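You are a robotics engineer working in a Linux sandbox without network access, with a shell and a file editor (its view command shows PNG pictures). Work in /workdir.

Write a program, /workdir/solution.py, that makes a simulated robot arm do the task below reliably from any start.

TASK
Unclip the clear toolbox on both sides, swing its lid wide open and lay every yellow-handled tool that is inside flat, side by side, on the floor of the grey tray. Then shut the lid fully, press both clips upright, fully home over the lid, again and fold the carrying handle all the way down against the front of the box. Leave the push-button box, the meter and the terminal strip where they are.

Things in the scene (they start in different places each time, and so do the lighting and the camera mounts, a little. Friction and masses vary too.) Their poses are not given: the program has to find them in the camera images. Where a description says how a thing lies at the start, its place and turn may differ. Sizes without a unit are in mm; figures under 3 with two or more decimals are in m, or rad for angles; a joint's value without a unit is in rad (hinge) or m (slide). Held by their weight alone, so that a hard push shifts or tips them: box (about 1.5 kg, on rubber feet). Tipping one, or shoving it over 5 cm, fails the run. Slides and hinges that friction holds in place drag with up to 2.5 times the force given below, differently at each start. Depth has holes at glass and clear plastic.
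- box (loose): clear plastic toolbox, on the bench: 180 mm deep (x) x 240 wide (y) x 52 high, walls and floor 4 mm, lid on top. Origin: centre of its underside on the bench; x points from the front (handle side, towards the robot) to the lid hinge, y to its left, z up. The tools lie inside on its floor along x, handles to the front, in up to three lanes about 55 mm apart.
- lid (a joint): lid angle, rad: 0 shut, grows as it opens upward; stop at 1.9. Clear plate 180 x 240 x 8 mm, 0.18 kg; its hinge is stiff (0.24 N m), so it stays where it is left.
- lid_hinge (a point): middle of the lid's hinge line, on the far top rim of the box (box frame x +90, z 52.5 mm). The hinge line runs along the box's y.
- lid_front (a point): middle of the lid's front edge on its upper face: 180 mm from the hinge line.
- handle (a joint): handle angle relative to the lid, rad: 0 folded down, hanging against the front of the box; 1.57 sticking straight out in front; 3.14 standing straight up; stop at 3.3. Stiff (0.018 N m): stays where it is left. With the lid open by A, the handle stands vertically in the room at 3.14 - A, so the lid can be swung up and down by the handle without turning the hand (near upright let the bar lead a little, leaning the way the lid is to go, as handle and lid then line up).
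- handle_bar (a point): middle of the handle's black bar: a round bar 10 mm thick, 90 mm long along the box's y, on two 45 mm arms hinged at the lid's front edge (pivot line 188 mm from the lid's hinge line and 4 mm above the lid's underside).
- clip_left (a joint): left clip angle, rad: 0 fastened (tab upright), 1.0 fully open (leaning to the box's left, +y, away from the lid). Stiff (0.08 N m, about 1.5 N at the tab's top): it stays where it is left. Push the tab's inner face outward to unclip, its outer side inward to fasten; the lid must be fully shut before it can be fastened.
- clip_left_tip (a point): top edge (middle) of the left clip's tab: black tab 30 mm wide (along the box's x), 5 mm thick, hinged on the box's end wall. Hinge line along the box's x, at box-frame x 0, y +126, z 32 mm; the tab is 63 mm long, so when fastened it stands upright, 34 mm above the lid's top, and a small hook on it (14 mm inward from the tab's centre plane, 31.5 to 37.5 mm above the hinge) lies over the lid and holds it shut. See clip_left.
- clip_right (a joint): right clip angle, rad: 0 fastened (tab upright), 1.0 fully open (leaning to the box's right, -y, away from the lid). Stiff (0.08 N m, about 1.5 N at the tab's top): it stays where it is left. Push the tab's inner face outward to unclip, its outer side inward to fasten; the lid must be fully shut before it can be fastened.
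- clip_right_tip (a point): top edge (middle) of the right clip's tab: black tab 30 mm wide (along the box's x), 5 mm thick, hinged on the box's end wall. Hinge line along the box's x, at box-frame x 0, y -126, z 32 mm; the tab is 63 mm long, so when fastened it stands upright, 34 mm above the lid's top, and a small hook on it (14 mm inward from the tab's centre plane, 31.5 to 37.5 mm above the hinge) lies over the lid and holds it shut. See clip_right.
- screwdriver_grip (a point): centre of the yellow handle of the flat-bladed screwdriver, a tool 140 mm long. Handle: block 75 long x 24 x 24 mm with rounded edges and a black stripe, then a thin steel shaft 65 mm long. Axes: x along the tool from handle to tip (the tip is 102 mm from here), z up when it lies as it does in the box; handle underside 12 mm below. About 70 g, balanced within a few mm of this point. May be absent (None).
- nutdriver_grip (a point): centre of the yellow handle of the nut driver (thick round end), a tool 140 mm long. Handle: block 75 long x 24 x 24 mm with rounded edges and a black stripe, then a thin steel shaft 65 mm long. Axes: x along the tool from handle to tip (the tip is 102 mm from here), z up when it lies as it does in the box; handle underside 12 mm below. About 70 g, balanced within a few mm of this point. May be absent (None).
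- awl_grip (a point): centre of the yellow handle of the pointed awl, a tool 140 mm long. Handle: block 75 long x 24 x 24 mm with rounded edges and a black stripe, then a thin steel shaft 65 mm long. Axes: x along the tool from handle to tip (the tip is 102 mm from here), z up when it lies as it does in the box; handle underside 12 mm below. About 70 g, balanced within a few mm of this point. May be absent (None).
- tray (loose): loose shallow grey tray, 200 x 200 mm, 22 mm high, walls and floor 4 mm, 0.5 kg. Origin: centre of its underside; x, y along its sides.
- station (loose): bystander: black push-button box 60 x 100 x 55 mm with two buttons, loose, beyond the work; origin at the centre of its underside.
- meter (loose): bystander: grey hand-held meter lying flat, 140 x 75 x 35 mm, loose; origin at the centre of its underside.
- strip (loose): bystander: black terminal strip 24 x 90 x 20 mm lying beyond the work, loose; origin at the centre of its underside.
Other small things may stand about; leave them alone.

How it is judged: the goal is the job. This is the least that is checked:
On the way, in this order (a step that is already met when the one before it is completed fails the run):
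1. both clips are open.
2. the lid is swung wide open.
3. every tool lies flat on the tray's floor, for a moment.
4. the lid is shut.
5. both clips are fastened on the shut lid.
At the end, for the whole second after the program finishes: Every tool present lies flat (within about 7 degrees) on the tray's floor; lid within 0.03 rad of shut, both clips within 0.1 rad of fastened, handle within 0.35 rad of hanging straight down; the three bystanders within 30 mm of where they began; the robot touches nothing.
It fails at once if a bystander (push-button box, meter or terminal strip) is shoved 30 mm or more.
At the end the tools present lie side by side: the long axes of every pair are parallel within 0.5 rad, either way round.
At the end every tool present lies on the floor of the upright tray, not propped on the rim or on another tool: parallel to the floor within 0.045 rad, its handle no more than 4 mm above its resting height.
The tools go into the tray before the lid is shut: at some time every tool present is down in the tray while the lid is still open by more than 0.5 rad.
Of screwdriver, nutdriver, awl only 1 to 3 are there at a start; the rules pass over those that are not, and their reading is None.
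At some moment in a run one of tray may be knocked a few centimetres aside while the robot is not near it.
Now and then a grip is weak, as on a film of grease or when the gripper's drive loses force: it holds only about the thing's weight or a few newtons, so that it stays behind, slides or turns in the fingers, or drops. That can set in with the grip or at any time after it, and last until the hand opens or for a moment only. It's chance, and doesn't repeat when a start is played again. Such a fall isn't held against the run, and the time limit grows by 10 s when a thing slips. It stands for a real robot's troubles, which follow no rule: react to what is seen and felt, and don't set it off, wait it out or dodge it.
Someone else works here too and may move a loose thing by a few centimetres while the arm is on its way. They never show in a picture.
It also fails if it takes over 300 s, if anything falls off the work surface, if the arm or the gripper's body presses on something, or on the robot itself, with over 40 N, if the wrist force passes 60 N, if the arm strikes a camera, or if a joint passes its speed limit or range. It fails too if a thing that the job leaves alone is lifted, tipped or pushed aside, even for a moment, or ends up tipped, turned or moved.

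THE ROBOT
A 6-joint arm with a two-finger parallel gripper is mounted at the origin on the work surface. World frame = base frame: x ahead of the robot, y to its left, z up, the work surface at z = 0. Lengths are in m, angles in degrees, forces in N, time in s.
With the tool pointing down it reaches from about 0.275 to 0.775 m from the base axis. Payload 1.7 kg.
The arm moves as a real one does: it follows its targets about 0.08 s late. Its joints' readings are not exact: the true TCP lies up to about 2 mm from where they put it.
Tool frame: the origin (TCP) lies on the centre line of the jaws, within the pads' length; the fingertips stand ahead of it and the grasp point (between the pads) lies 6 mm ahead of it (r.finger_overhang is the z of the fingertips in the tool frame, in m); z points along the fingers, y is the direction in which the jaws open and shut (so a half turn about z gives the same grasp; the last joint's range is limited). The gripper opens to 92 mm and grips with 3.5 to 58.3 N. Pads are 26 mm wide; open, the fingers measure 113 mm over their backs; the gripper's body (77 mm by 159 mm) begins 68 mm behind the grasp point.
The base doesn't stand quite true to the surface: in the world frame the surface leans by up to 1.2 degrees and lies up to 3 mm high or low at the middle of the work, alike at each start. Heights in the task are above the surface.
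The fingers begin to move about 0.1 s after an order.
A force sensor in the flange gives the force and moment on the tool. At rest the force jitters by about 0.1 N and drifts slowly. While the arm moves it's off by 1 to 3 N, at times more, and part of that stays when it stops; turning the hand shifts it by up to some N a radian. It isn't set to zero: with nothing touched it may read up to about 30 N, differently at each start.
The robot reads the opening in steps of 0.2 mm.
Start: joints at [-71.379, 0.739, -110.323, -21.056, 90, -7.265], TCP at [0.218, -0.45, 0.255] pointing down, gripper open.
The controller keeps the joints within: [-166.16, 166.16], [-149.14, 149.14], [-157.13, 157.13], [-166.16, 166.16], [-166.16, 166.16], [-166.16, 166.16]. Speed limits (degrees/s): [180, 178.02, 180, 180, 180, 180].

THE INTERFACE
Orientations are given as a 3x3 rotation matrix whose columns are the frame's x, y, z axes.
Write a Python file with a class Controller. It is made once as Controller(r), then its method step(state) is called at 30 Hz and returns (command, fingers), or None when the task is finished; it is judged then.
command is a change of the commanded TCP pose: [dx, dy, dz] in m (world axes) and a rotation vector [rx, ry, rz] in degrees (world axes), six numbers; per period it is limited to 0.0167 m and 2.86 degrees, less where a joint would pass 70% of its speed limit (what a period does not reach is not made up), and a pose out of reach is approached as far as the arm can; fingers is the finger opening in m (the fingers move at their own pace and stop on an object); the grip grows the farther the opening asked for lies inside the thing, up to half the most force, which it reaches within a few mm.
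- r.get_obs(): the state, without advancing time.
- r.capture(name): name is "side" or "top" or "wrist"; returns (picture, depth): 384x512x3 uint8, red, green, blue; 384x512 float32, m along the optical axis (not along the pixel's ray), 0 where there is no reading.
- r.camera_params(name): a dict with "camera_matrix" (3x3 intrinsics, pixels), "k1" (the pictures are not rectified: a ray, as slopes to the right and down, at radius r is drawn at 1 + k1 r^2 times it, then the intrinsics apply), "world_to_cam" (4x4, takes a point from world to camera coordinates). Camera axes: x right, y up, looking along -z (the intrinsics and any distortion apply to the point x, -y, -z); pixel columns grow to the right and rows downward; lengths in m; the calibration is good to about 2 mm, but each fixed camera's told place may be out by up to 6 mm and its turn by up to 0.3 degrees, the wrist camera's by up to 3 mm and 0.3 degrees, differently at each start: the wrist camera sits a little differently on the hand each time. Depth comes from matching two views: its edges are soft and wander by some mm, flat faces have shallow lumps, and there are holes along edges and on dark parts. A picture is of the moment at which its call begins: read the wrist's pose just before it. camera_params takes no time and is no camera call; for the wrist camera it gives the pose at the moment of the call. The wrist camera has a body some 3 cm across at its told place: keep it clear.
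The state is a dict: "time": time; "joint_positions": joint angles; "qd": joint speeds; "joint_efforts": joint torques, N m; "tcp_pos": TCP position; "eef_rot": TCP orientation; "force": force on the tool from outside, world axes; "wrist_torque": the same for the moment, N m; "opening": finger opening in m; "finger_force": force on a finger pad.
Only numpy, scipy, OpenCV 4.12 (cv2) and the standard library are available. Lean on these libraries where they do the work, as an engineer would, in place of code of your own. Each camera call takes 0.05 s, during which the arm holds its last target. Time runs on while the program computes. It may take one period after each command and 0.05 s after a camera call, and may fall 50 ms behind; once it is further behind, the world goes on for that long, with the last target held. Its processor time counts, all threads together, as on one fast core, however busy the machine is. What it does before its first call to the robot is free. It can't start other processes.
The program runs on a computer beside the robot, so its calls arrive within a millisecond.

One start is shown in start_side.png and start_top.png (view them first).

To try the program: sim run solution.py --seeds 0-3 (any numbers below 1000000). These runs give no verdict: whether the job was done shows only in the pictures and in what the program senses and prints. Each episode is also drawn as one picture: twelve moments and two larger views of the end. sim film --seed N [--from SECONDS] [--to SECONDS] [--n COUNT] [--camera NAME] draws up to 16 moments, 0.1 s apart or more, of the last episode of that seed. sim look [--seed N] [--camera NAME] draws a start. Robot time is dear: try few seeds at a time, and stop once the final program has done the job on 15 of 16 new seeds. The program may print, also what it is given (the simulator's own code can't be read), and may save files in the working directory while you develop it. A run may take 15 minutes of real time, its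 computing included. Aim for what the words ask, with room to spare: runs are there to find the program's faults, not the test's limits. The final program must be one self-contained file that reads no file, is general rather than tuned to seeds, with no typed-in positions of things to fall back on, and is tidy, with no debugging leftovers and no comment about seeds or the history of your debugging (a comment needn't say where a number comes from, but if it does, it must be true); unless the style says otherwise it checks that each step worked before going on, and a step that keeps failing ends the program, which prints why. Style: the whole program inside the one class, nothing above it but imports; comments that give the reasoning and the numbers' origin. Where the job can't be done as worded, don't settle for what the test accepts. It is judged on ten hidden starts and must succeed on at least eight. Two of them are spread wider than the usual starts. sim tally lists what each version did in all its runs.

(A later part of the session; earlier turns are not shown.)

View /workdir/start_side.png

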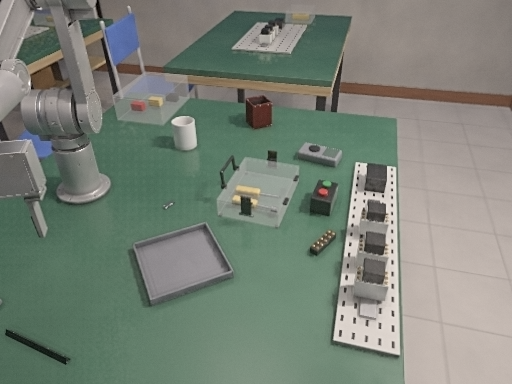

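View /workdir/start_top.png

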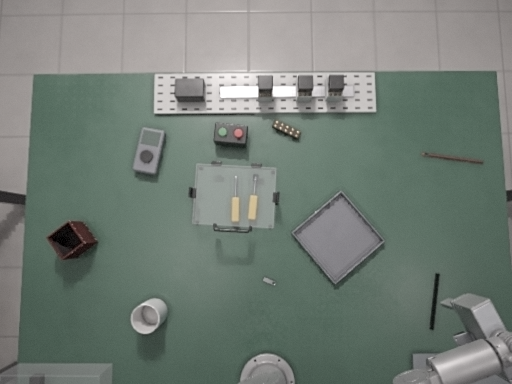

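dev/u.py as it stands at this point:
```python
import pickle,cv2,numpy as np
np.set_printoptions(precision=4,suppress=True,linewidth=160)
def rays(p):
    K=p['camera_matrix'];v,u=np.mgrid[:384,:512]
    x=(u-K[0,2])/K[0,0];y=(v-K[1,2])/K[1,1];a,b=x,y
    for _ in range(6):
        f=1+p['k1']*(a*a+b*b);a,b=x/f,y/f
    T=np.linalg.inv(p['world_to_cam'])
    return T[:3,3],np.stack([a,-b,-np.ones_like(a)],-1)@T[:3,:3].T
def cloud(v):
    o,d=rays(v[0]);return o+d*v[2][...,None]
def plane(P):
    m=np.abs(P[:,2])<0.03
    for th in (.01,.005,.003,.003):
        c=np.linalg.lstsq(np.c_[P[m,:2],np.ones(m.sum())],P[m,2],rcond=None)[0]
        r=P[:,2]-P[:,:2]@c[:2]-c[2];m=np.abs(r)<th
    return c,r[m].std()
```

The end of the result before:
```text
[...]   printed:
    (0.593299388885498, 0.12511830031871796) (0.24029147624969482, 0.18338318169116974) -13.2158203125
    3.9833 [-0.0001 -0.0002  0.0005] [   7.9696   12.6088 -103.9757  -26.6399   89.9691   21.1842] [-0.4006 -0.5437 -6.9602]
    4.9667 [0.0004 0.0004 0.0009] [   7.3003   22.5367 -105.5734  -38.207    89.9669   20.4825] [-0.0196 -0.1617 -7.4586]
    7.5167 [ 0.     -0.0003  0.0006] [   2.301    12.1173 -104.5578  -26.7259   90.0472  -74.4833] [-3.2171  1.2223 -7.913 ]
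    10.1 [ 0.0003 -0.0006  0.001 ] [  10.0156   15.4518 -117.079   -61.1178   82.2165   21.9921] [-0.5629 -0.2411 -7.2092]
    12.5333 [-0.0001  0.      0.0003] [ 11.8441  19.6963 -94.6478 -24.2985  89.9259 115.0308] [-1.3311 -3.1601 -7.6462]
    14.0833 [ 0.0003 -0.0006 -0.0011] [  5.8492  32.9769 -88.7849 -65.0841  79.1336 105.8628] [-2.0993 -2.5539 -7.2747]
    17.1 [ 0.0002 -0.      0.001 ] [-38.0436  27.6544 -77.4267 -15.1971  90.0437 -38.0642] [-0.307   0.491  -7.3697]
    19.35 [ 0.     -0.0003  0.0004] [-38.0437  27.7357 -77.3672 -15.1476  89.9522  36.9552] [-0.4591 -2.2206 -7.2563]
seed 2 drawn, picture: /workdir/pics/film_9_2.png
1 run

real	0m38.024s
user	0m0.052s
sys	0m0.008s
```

```bash
cd /workdir; cat > dev/v2.py <<'E'
import pickle,cv2,numpy as np,sys
V=pickle.load(open(sys.argv[1],'rb'))[0]
rows=[]
for a in sys.argv[2:]:
    n={'w':'wrist','t':'top','s':'side'}[a[0]]
    p,im,de=V[int(a[1:])][n]
    lo,hi=np.percentile(de[de>0],[15,95])
    c=cv2.applyColorMap(np.clip((de-lo)/(hi-lo)*255,0,255).astype('u1'),cv2.COLORMAP_TURBO); c[de==0]=0
    rows.append(np.vstack([im[...,::-1],c]))
cv2.imwrite('dev/m.png',np.hstack(rows))
E
python3 dev/v2.py data/e0.pkl w1 w2 w3 w4; cp dev/m.png dev/m1.png; python3 dev/v2.py data/e0.pkl w5 s2 s6 s7
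```

View /workdir/dev/m1.png

View /workdir/dev/m.png

View /workdir/pics/film_9_2.png

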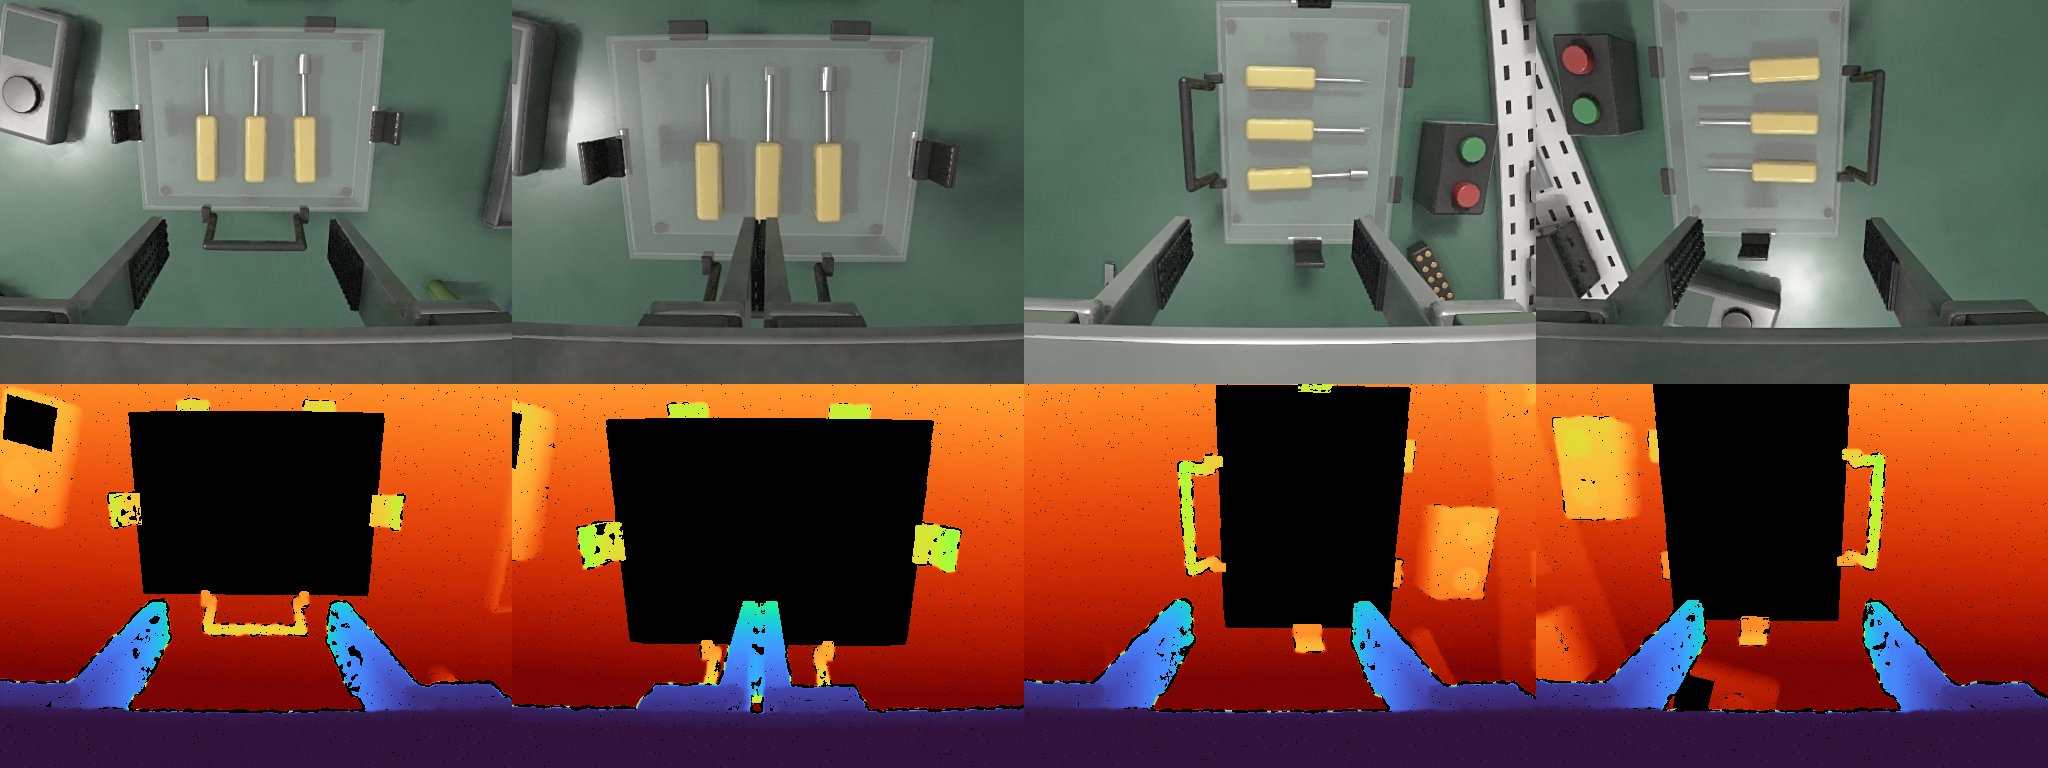

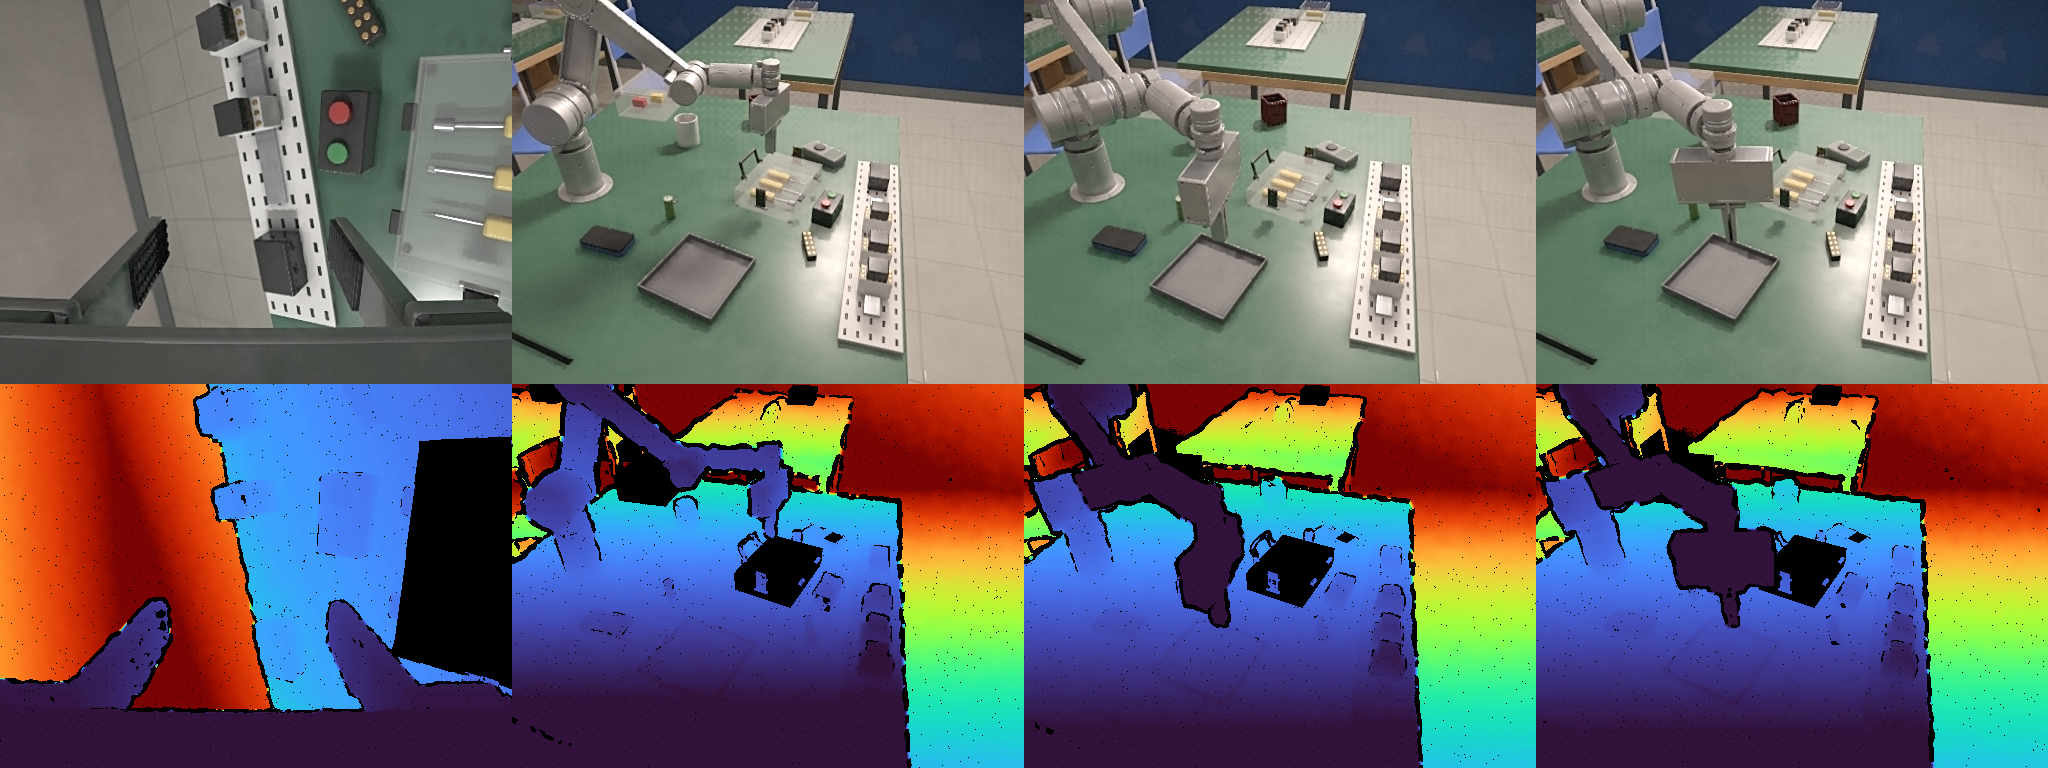

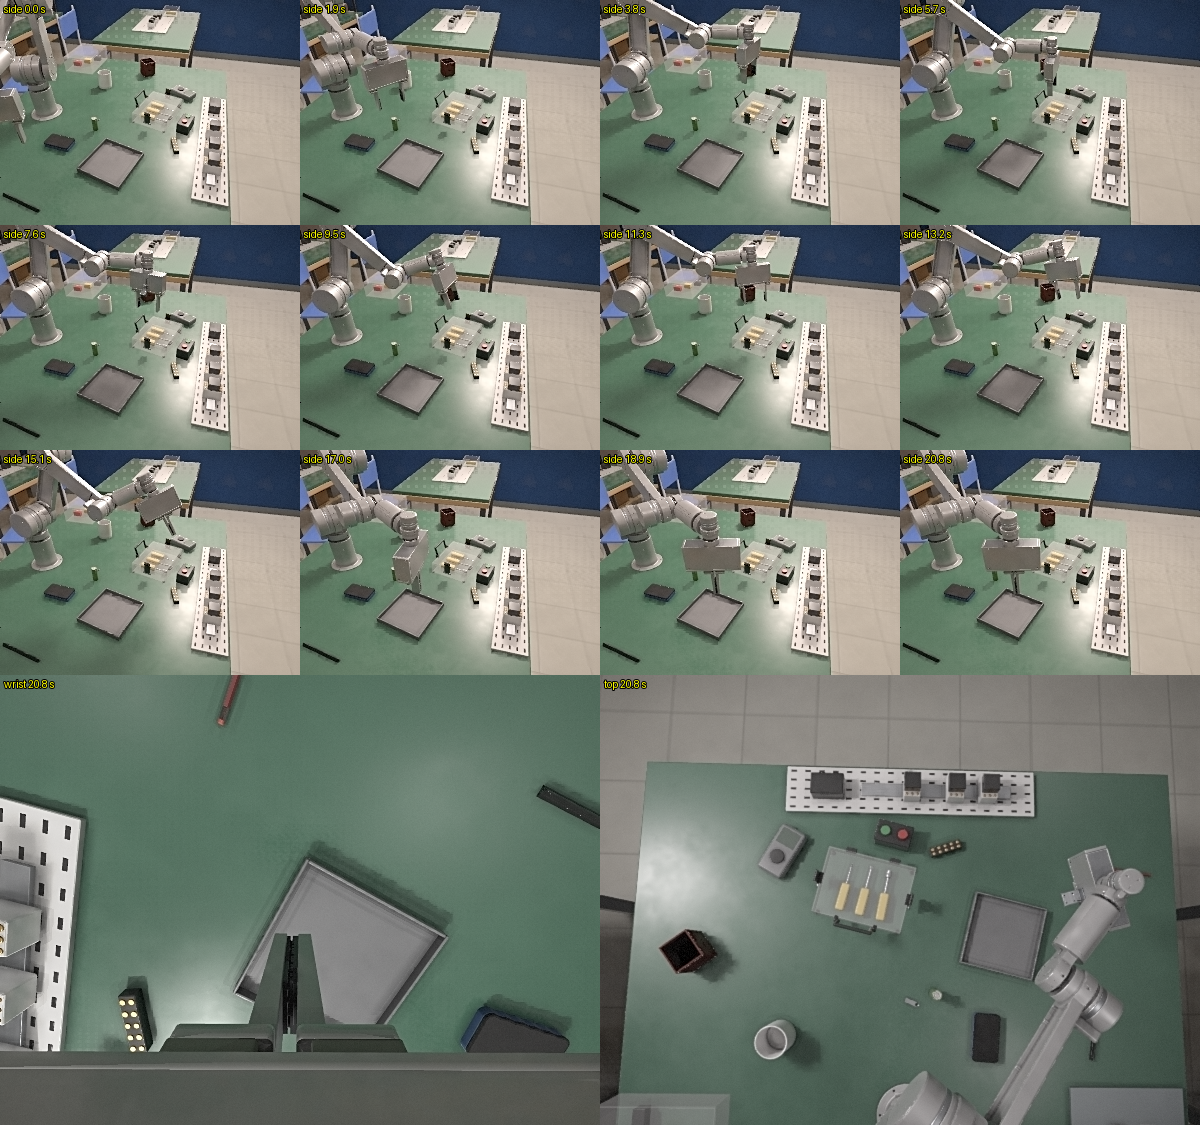

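```bash
cd /workdir; cat > dev/kin.py <<'E'
import sys;sys.path.insert(0,'/workdir/dev')
from u import *
from scipy.spatial.transform import Rotation as Ro
V,L=pickle.load(open('data/e0.pkl','rb'))
q=np.radians([l[0]['joint_positions'] for l in L]);P=np.array([l[0]['tcp_pos'] for l in L]);R=np.array([l[0]['eef_rot'] for l in L])
import itertools
def rot(ax,a):
    return Ro.from_rotvec(np.outer(a,ax)).as_matrix()
X,Y,Z=np.eye(3)
best=[]
for s2,s3,s4 in itertools.product((1,-1),repeat=3):
  for a5 in (X,-X,Z,-Z):
    for a6 in (X,-X,Y,-Y,Z,-Z):
        Rs=[rot(Z,q[:,0])]
        for ax,a in zip((s2*Y,s3*Y,s4*Y,a5,a6),q.T[1:]):Rs.append(Rs[-1]@rot(ax,a))
        E=Rs[-1].transpose(0,2,1)@R
        best.append((E.std(0).max(),s2,s3,s4,a5,a6,E.mean(0),Rs))
best.sort(key=lambda b:b[0]);b=best[0];print(b[:7]);Rs=b[7]
A=np.concatenate([Rs[0],Rs[1][:,:,[0,2]],Rs[2][:,:,[0,2]],Rs[3][:,:,[0,2]],Rs[4][:,:,[0,1]],Rs[5][:,:,[0,2]]],2).reshape(-1,13)
x=np.linalg.lstsq(A,P.ravel(),rcond=1e-5)[0];print(x,np.abs(A@x-P.ravel()).max())
for k in (1,2):
  d=V[k];o=d['obs']
  P=(cloud(d['wrist'])-o['tcp_pos'])@o['eef_rot'];P=P[(d['wrist'][2]>0)&(P[...,2]<.03)]
  for z in np.arange(-.075,.025,.005):
    Q=P[(P[:,2]>z)&(P[:,2]<z+.005)&(P[:,0]>.007)]
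    if len(Q)>3:print(round(z,3),len(Q),np.percentile(Q[:,0],[50,98]),np.percentile(Q[:,1],[1,99]))
F=np.array([l[0]['force'] for l in L]);print(F[::8])
E
python3 dev/kin.py; python3 -c "
import pickle,cv2,numpy as np
V=pickle.load(open('data/e0.pkl','rb'))[0]
a=cv2.resize(V[2]['wrist'][1][...,::-1],None,fx=2.5,fy=2.5,interpolation=cv2.INTER_CUBIC)
b=cv2.resize(V[7]['side'][1][110:290,110:350,::-1],(1280,960),interpolation=cv2.INTER_CUBIC)
cv2.imwrite('dev/m.png',(255*(np.hstack([a,b])/255)**.7).astype('u1'))"
```

View /workdir/dev/m.png

```text
(np.float64(2.2663980701555934e-16), 1, -1, 1, array([0., 0., 1.]), array([-0., -1., -0.]), array([[ 0., -1., -0.],
       [ 0.,  0., -1.],
       [ 1.,  0.,  0.]]))
[ 0.      0.0632  0.2596 -0.      0.3156  0.      0.3135  0.      0.1993  0.     -0.207   0.     -0.    ] 1.2212453270876722e-15
-0.075 2349 [0.0162 0.0174] [-0.0688  0.0746]
-0.07 830 [0.0148 0.0168] [-0.072  0.078]
-0.065 438 [0.0103 0.0132] [-0.0697  0.0788]
-0.06 567 [0.0104 0.0114] [-0.0568  0.077 ]
-0.055 467 [0.0104 0.0114] [-0.0571  0.0573]
-0.05 410 [0.0103 0.0114] [-0.0561  0.0575]
-0.045 356 [0.0103 0.0111] [-0.0569  0.0579]
-0.04 313 [0.0102 0.0112] [-0.0574  0.0573]
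-0.035 401 [0.01   0.0112] [-0.057  0.057]
-0.03 275 [0.0102 0.011 ] [-0.0561  0.0577]
-0.025 277 [0.0101 0.0111] [-0.0562  0.0573]
-0.02 248 [0.0102 0.0113] [-0.0555  0.0561]
-0.015 193 [0.0104 0.0111] [-0.0555  0.0561]
-0.01 168 [0.0103 0.0111] [-0.0566  0.057 ]
-0.005 163 [0.0102 0.0111] [-0.0565  0.0551]
0.0 145 [0.0101 0.0111] [-0.0549  0.0545]
0.005 135 [0.01   0.0107] [-0.0556  0.056 ]
0.01 76 [0.0099 0.0105] [-0.0552  0.0572]
0.015 30 [0.0089 0.0096] [-0.0564  0.0574]
-0.075 2448 [0.0164 0.0173] [-0.0363  0.0449]
-0.07 639 [0.0158 0.0169] [-0.0331  0.0568]
-0.065 150 [0.0116 0.0139] [-0.0334  0.033 ]
-0.06 392 [0.0104 0.0113] [-0.0231  0.0267]
-0.055 381 [0.0103 0.0111] [-0.0107  0.0113]
-0.05 344 [0.0104 0.0114] [-0.0104  0.0112]
-0.045 283 [0.0104 0.0113] [-0.0102  0.0112]
-0.04 278 [0.0105 0.0112] [-0.0103  0.0111]
-0.035 319 [0.0105 0.0112] [-0.0105  0.011 ]
-0.03 291 [0.0106 0.0113] [-0.0103  0.0108]
-0.025 228 [0.0105 0.0112] [-0.0102  0.0107]
-0.02 187 [0.0104 0.011 ] [-0.01    0.0108]
-0.015 195 [0.0102 0.0111] [-0.0099  0.0106]
-0.01 178 [0.0103 0.0109] [-0.0095  0.0105]
-0.005 165 [0.0103 0.011 ] [-0.0096  0.0104]
0.0 149 [0.0104 0.0113] [-0.0093  0.0102]
0.005 135 [0.0104 0.0113] [-0.009   0.0098]
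0.01 120 [0.0106 0.0114] [-0.0088  0.0099]
0.015 6 [0.0106 0.0108] [0.0039 0.0072]
[[-0.2123 -1.7978 -7.4481]
 [-0.2892 -2.4168 -7.9611]
 [-0.0491 -2.0324 -6.9768]
 [-0.3906 -1.9053 -6.9626]
 [-0.8774 -2.5295 -7.3296]
 [ 0.3717 -2.1947 -8.3613]
 [-0.1358 -2.3552 -7.9554]
 [-1.0662 -0.6953 -7.6249]
 [ 0.8353 -1.476  -7.4695]
 [-0.7291 -1.0656 -7.1092]
 [-1.0836 -1.253  -8.1802]
 [ 0.0747 -0.488  -7.4034]
 [ 0.435  -0.8609 -6.9905]
 [-0.2101 -0.4025 -6.9518]
 [-0.4369 -0.5515 -6.9784]
 [-0.0445 -0.4487 -5.7228]
 [ 0.63    0.146  -8.5073]
 [ 0.257   0.1011 -7.3709]
 [-0.2066  0.225  -7.6181]
 [-0.8848  0.3981 -7.41  ]
 [-0.581   1.0988 -7.1124]
 [-1.9883  1.2785 -6.9753]
 [-1.6161  1.272  -7.7597]
 [-1.686   0.9621 -8.1939]
 [-2.1928  1.0465 -7.3392]
 [-2.7133  0.9894 -7.637 ]
 [-2.9381  1.1777 -7.7804]
 [-3.332   1.122  -7.783 ]
 [-3.2278  1.4218 -6.9148]
 [-2.4752  0.4868 -7.4326]
 [-1.3507  0.4904 -7.8239]
 [-1.343   0.5933 -6.6864]
 [-1.1469 -0.6458 -7.7414]
 [-0.7515  0.0204 -6.7939]
 [-0.4453 -0.0074 -6.7793]
 [-0.5565 -0.6711 -7.2224]
 [-0.5152 -0.6285 -6.6763]
 [-0.912  -0.6551 -6.9608]
 [-0.6383 -0.9341 -7.1702]
 [-0.2258 -1.5347 -7.1221]
 [-0.1962 -2.0695 -7.1821]
 [-0.4799 -2.7102 -7.4466]
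 [-1.3923 -2.6555 -6.8618]
 [-0.8787 -3.4341 -7.7236]
 [-0.9337 -3.0944 -7.6587]
 [-1.2157 -2.825  -7.6082]
 [-1.7266 -2.3612 -7.5161]
 [-1.4312 -1.633  -7.4095]
 [-1.9936 -2.6058 -7.2694]
 [-1.8416 -2.8688 -6.6307]
 [-2.0993 -2.5539 -7.2747]
 [-1.8201 -2.4903 -7.004 ]
 [-1.6904 -1.6199 -6.3784]
 [-1.2933 -2.5017 -6.4349]
 [-0.7825 -1.3684 -5.6863]
 [-0.5369 -0.4103 -6.0406]
 [-0.095  -0.4575 -6.0327]
 [-0.5895  0.4973 -7.0915]
 [-0.075  -0.1538 -6.7228]
 [-0.7834  0.5613 -7.222 ]
 [-0.4665  0.1767 -6.8355]
 [-0.532   0.3771 -7.3984]
 [-0.0037 -0.0381 -6.8497]
 [-0.0369 -0.1166 -6.8796]
 [ 0.622  -0.3238 -7.2597]
 [ 0.7461 -1.9004 -6.9358]
 [ 0.1807 -1.8803 -6.9694]
 [-0.5314 -1.8384 -7.1756]
 [-0.542  -1.8312 -7.4227]]
```

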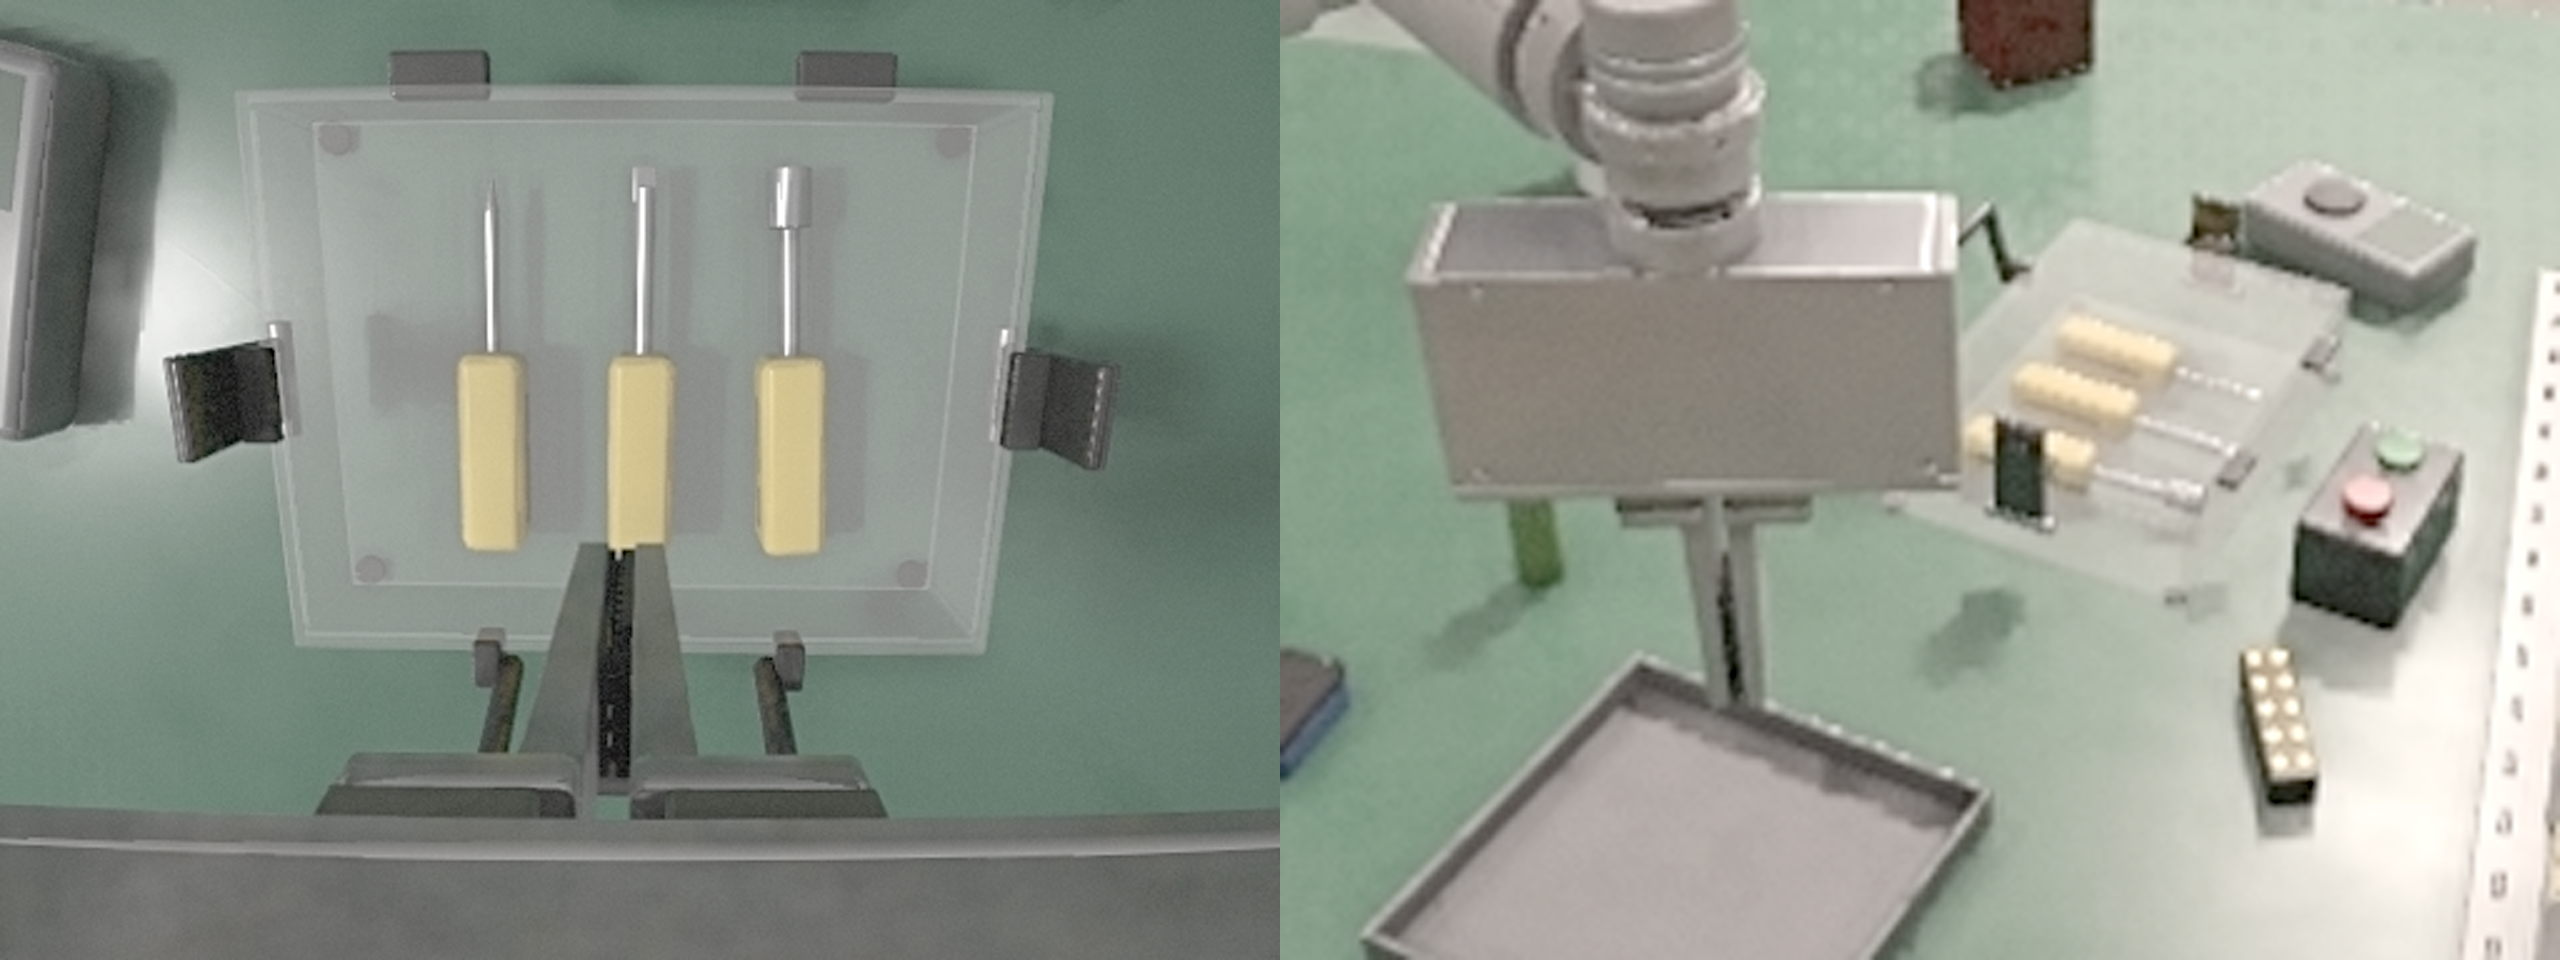

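```bash
cd /workdir; cat > dev/t.py <<'E'
import sys;sys.path.insert(0,'/workdir/dev')
from u import *
V,L=pickle.load(open('data/e0.pkl','rb'))
vs=[V[0]['top'],V[7]['wrist'],V[6]['wrist'],pickle.load(open('data/s5.pkl','rb'))['top']]
cols=[]
for v in vs:
    P=cloud(v);Q=P[v[2]>0];c,s=plane(Q[(Q[:,0]>.2)&(Q[:,0]<.8)]);print(c,s)
    h=P[...,2]-P[...,:2]@c[:2]-c[2]
    a=cv2.applyColorMap(np.clip((h+.005)/.03*255,0,255).astype('u1'),cv2.COLORMAP_TURBO);a[v[2]==0]=0
    f=cv2.blur(v[1].astype('f4'),(3,3));g=(f[...,1]-(f[...,0]+f[...,2])/2)/(f.mean(2)+10)
    b=cv2.applyColorMap(np.clip((g+.1)/.4*255,0,255).astype('u1'),cv2.COLORMAP_TURBO)
    cols.append(np.vstack([v[1][...,::-1],a,b]))
cv2.imwrite('dev/m.png',np.hstack(cols))
E
python3 dev/t.py
```

View /workdir/dev/m.png

```text
[-0.0045 -0.0045  0.0056] 0.0016212049255565123
[-0.0131 -0.0036  0.0085] 0.0009470686999764988
[-0.0126 -0.0062  0.0073] 0.0009448084323717786
[-0.0067 -0.0089  0.008 ] 0.0016191587393322036
```

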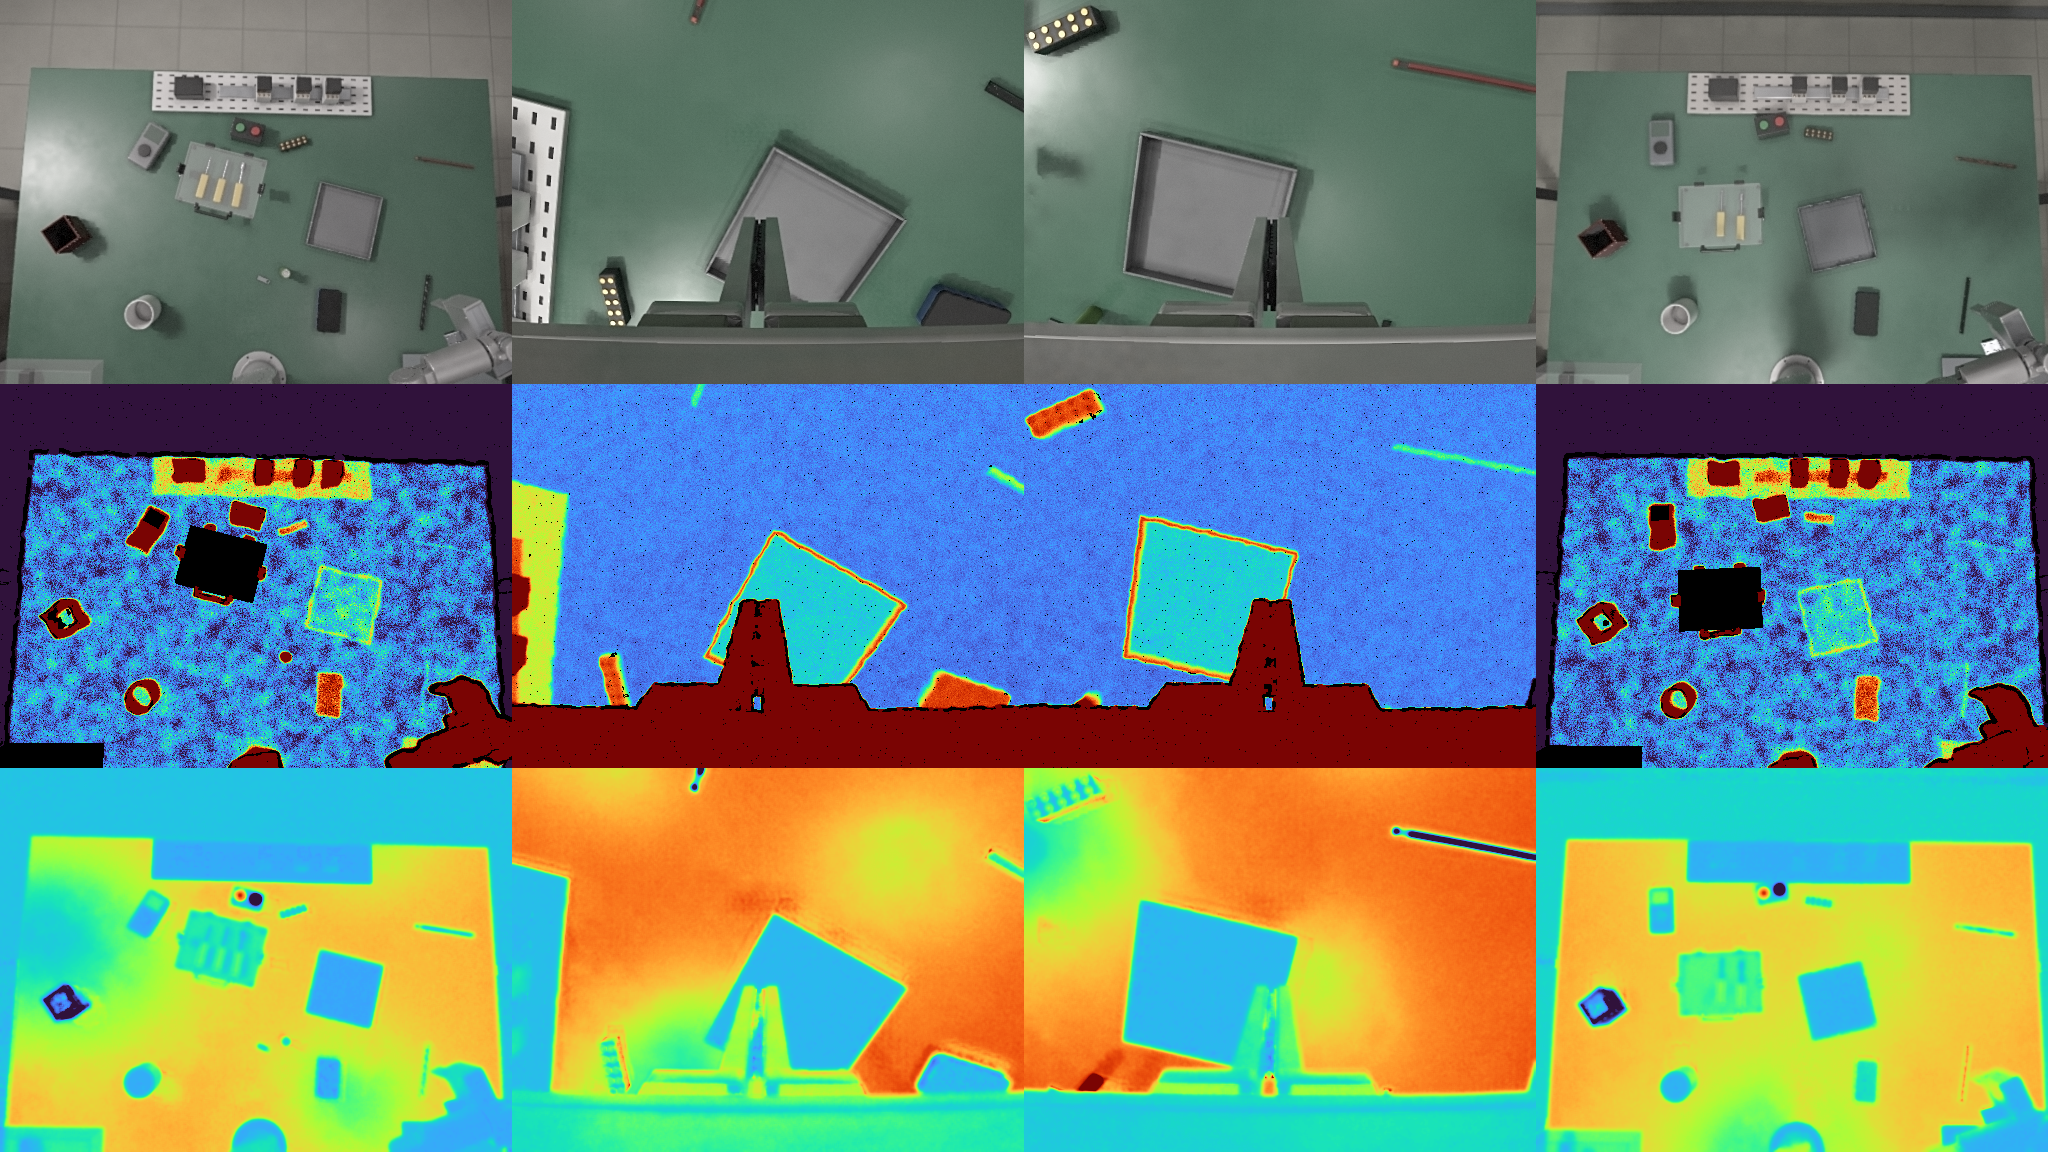

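```bash
cd /workdir; rm -f pics/look_*; for s in $(seq 100 139); do sim look --seed $s --camera top; done > dev/looks.txt; python3 -c "
import cv2,numpy as np
f=[l.split()[-1] for l in open('dev/looks.txt')]
ims=[cv2.imread(p)[80:320,90:450] for p in f]
cv2.imwrite('dev/m.png',np.vstack([np.hstack(ims[i:i+5]) for i in range(0,40,5)]))
"; rm pics/look_*
```

View /workdir/dev/m.png

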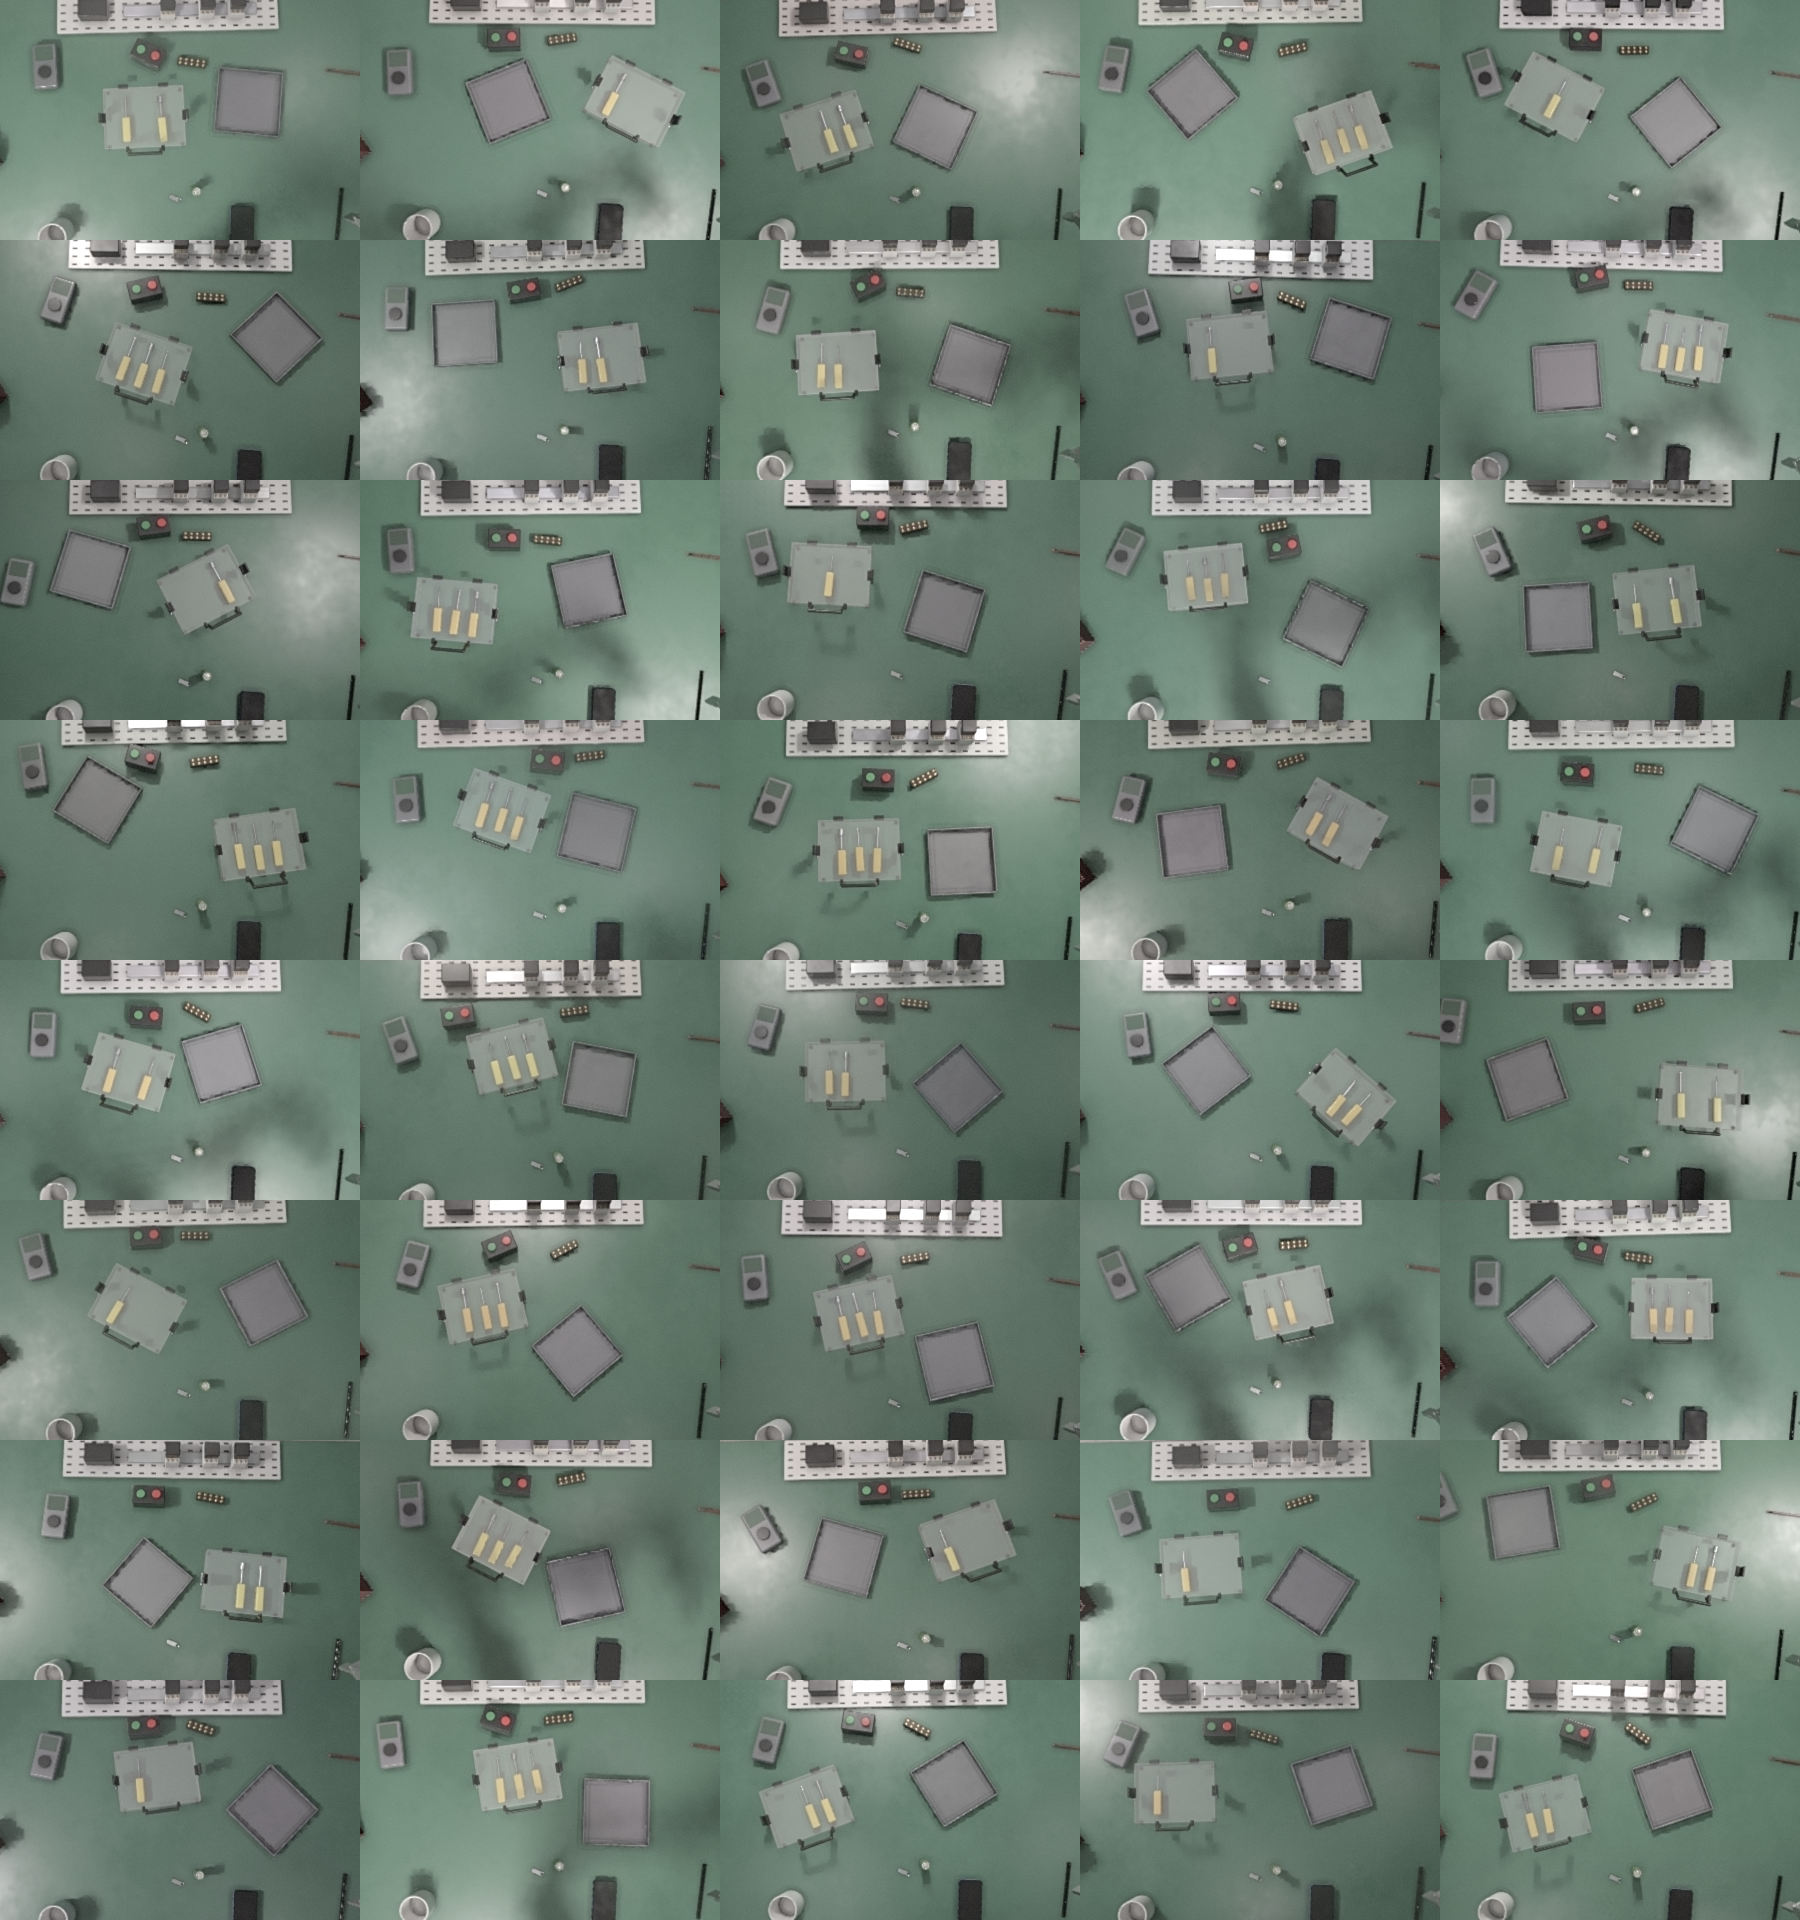

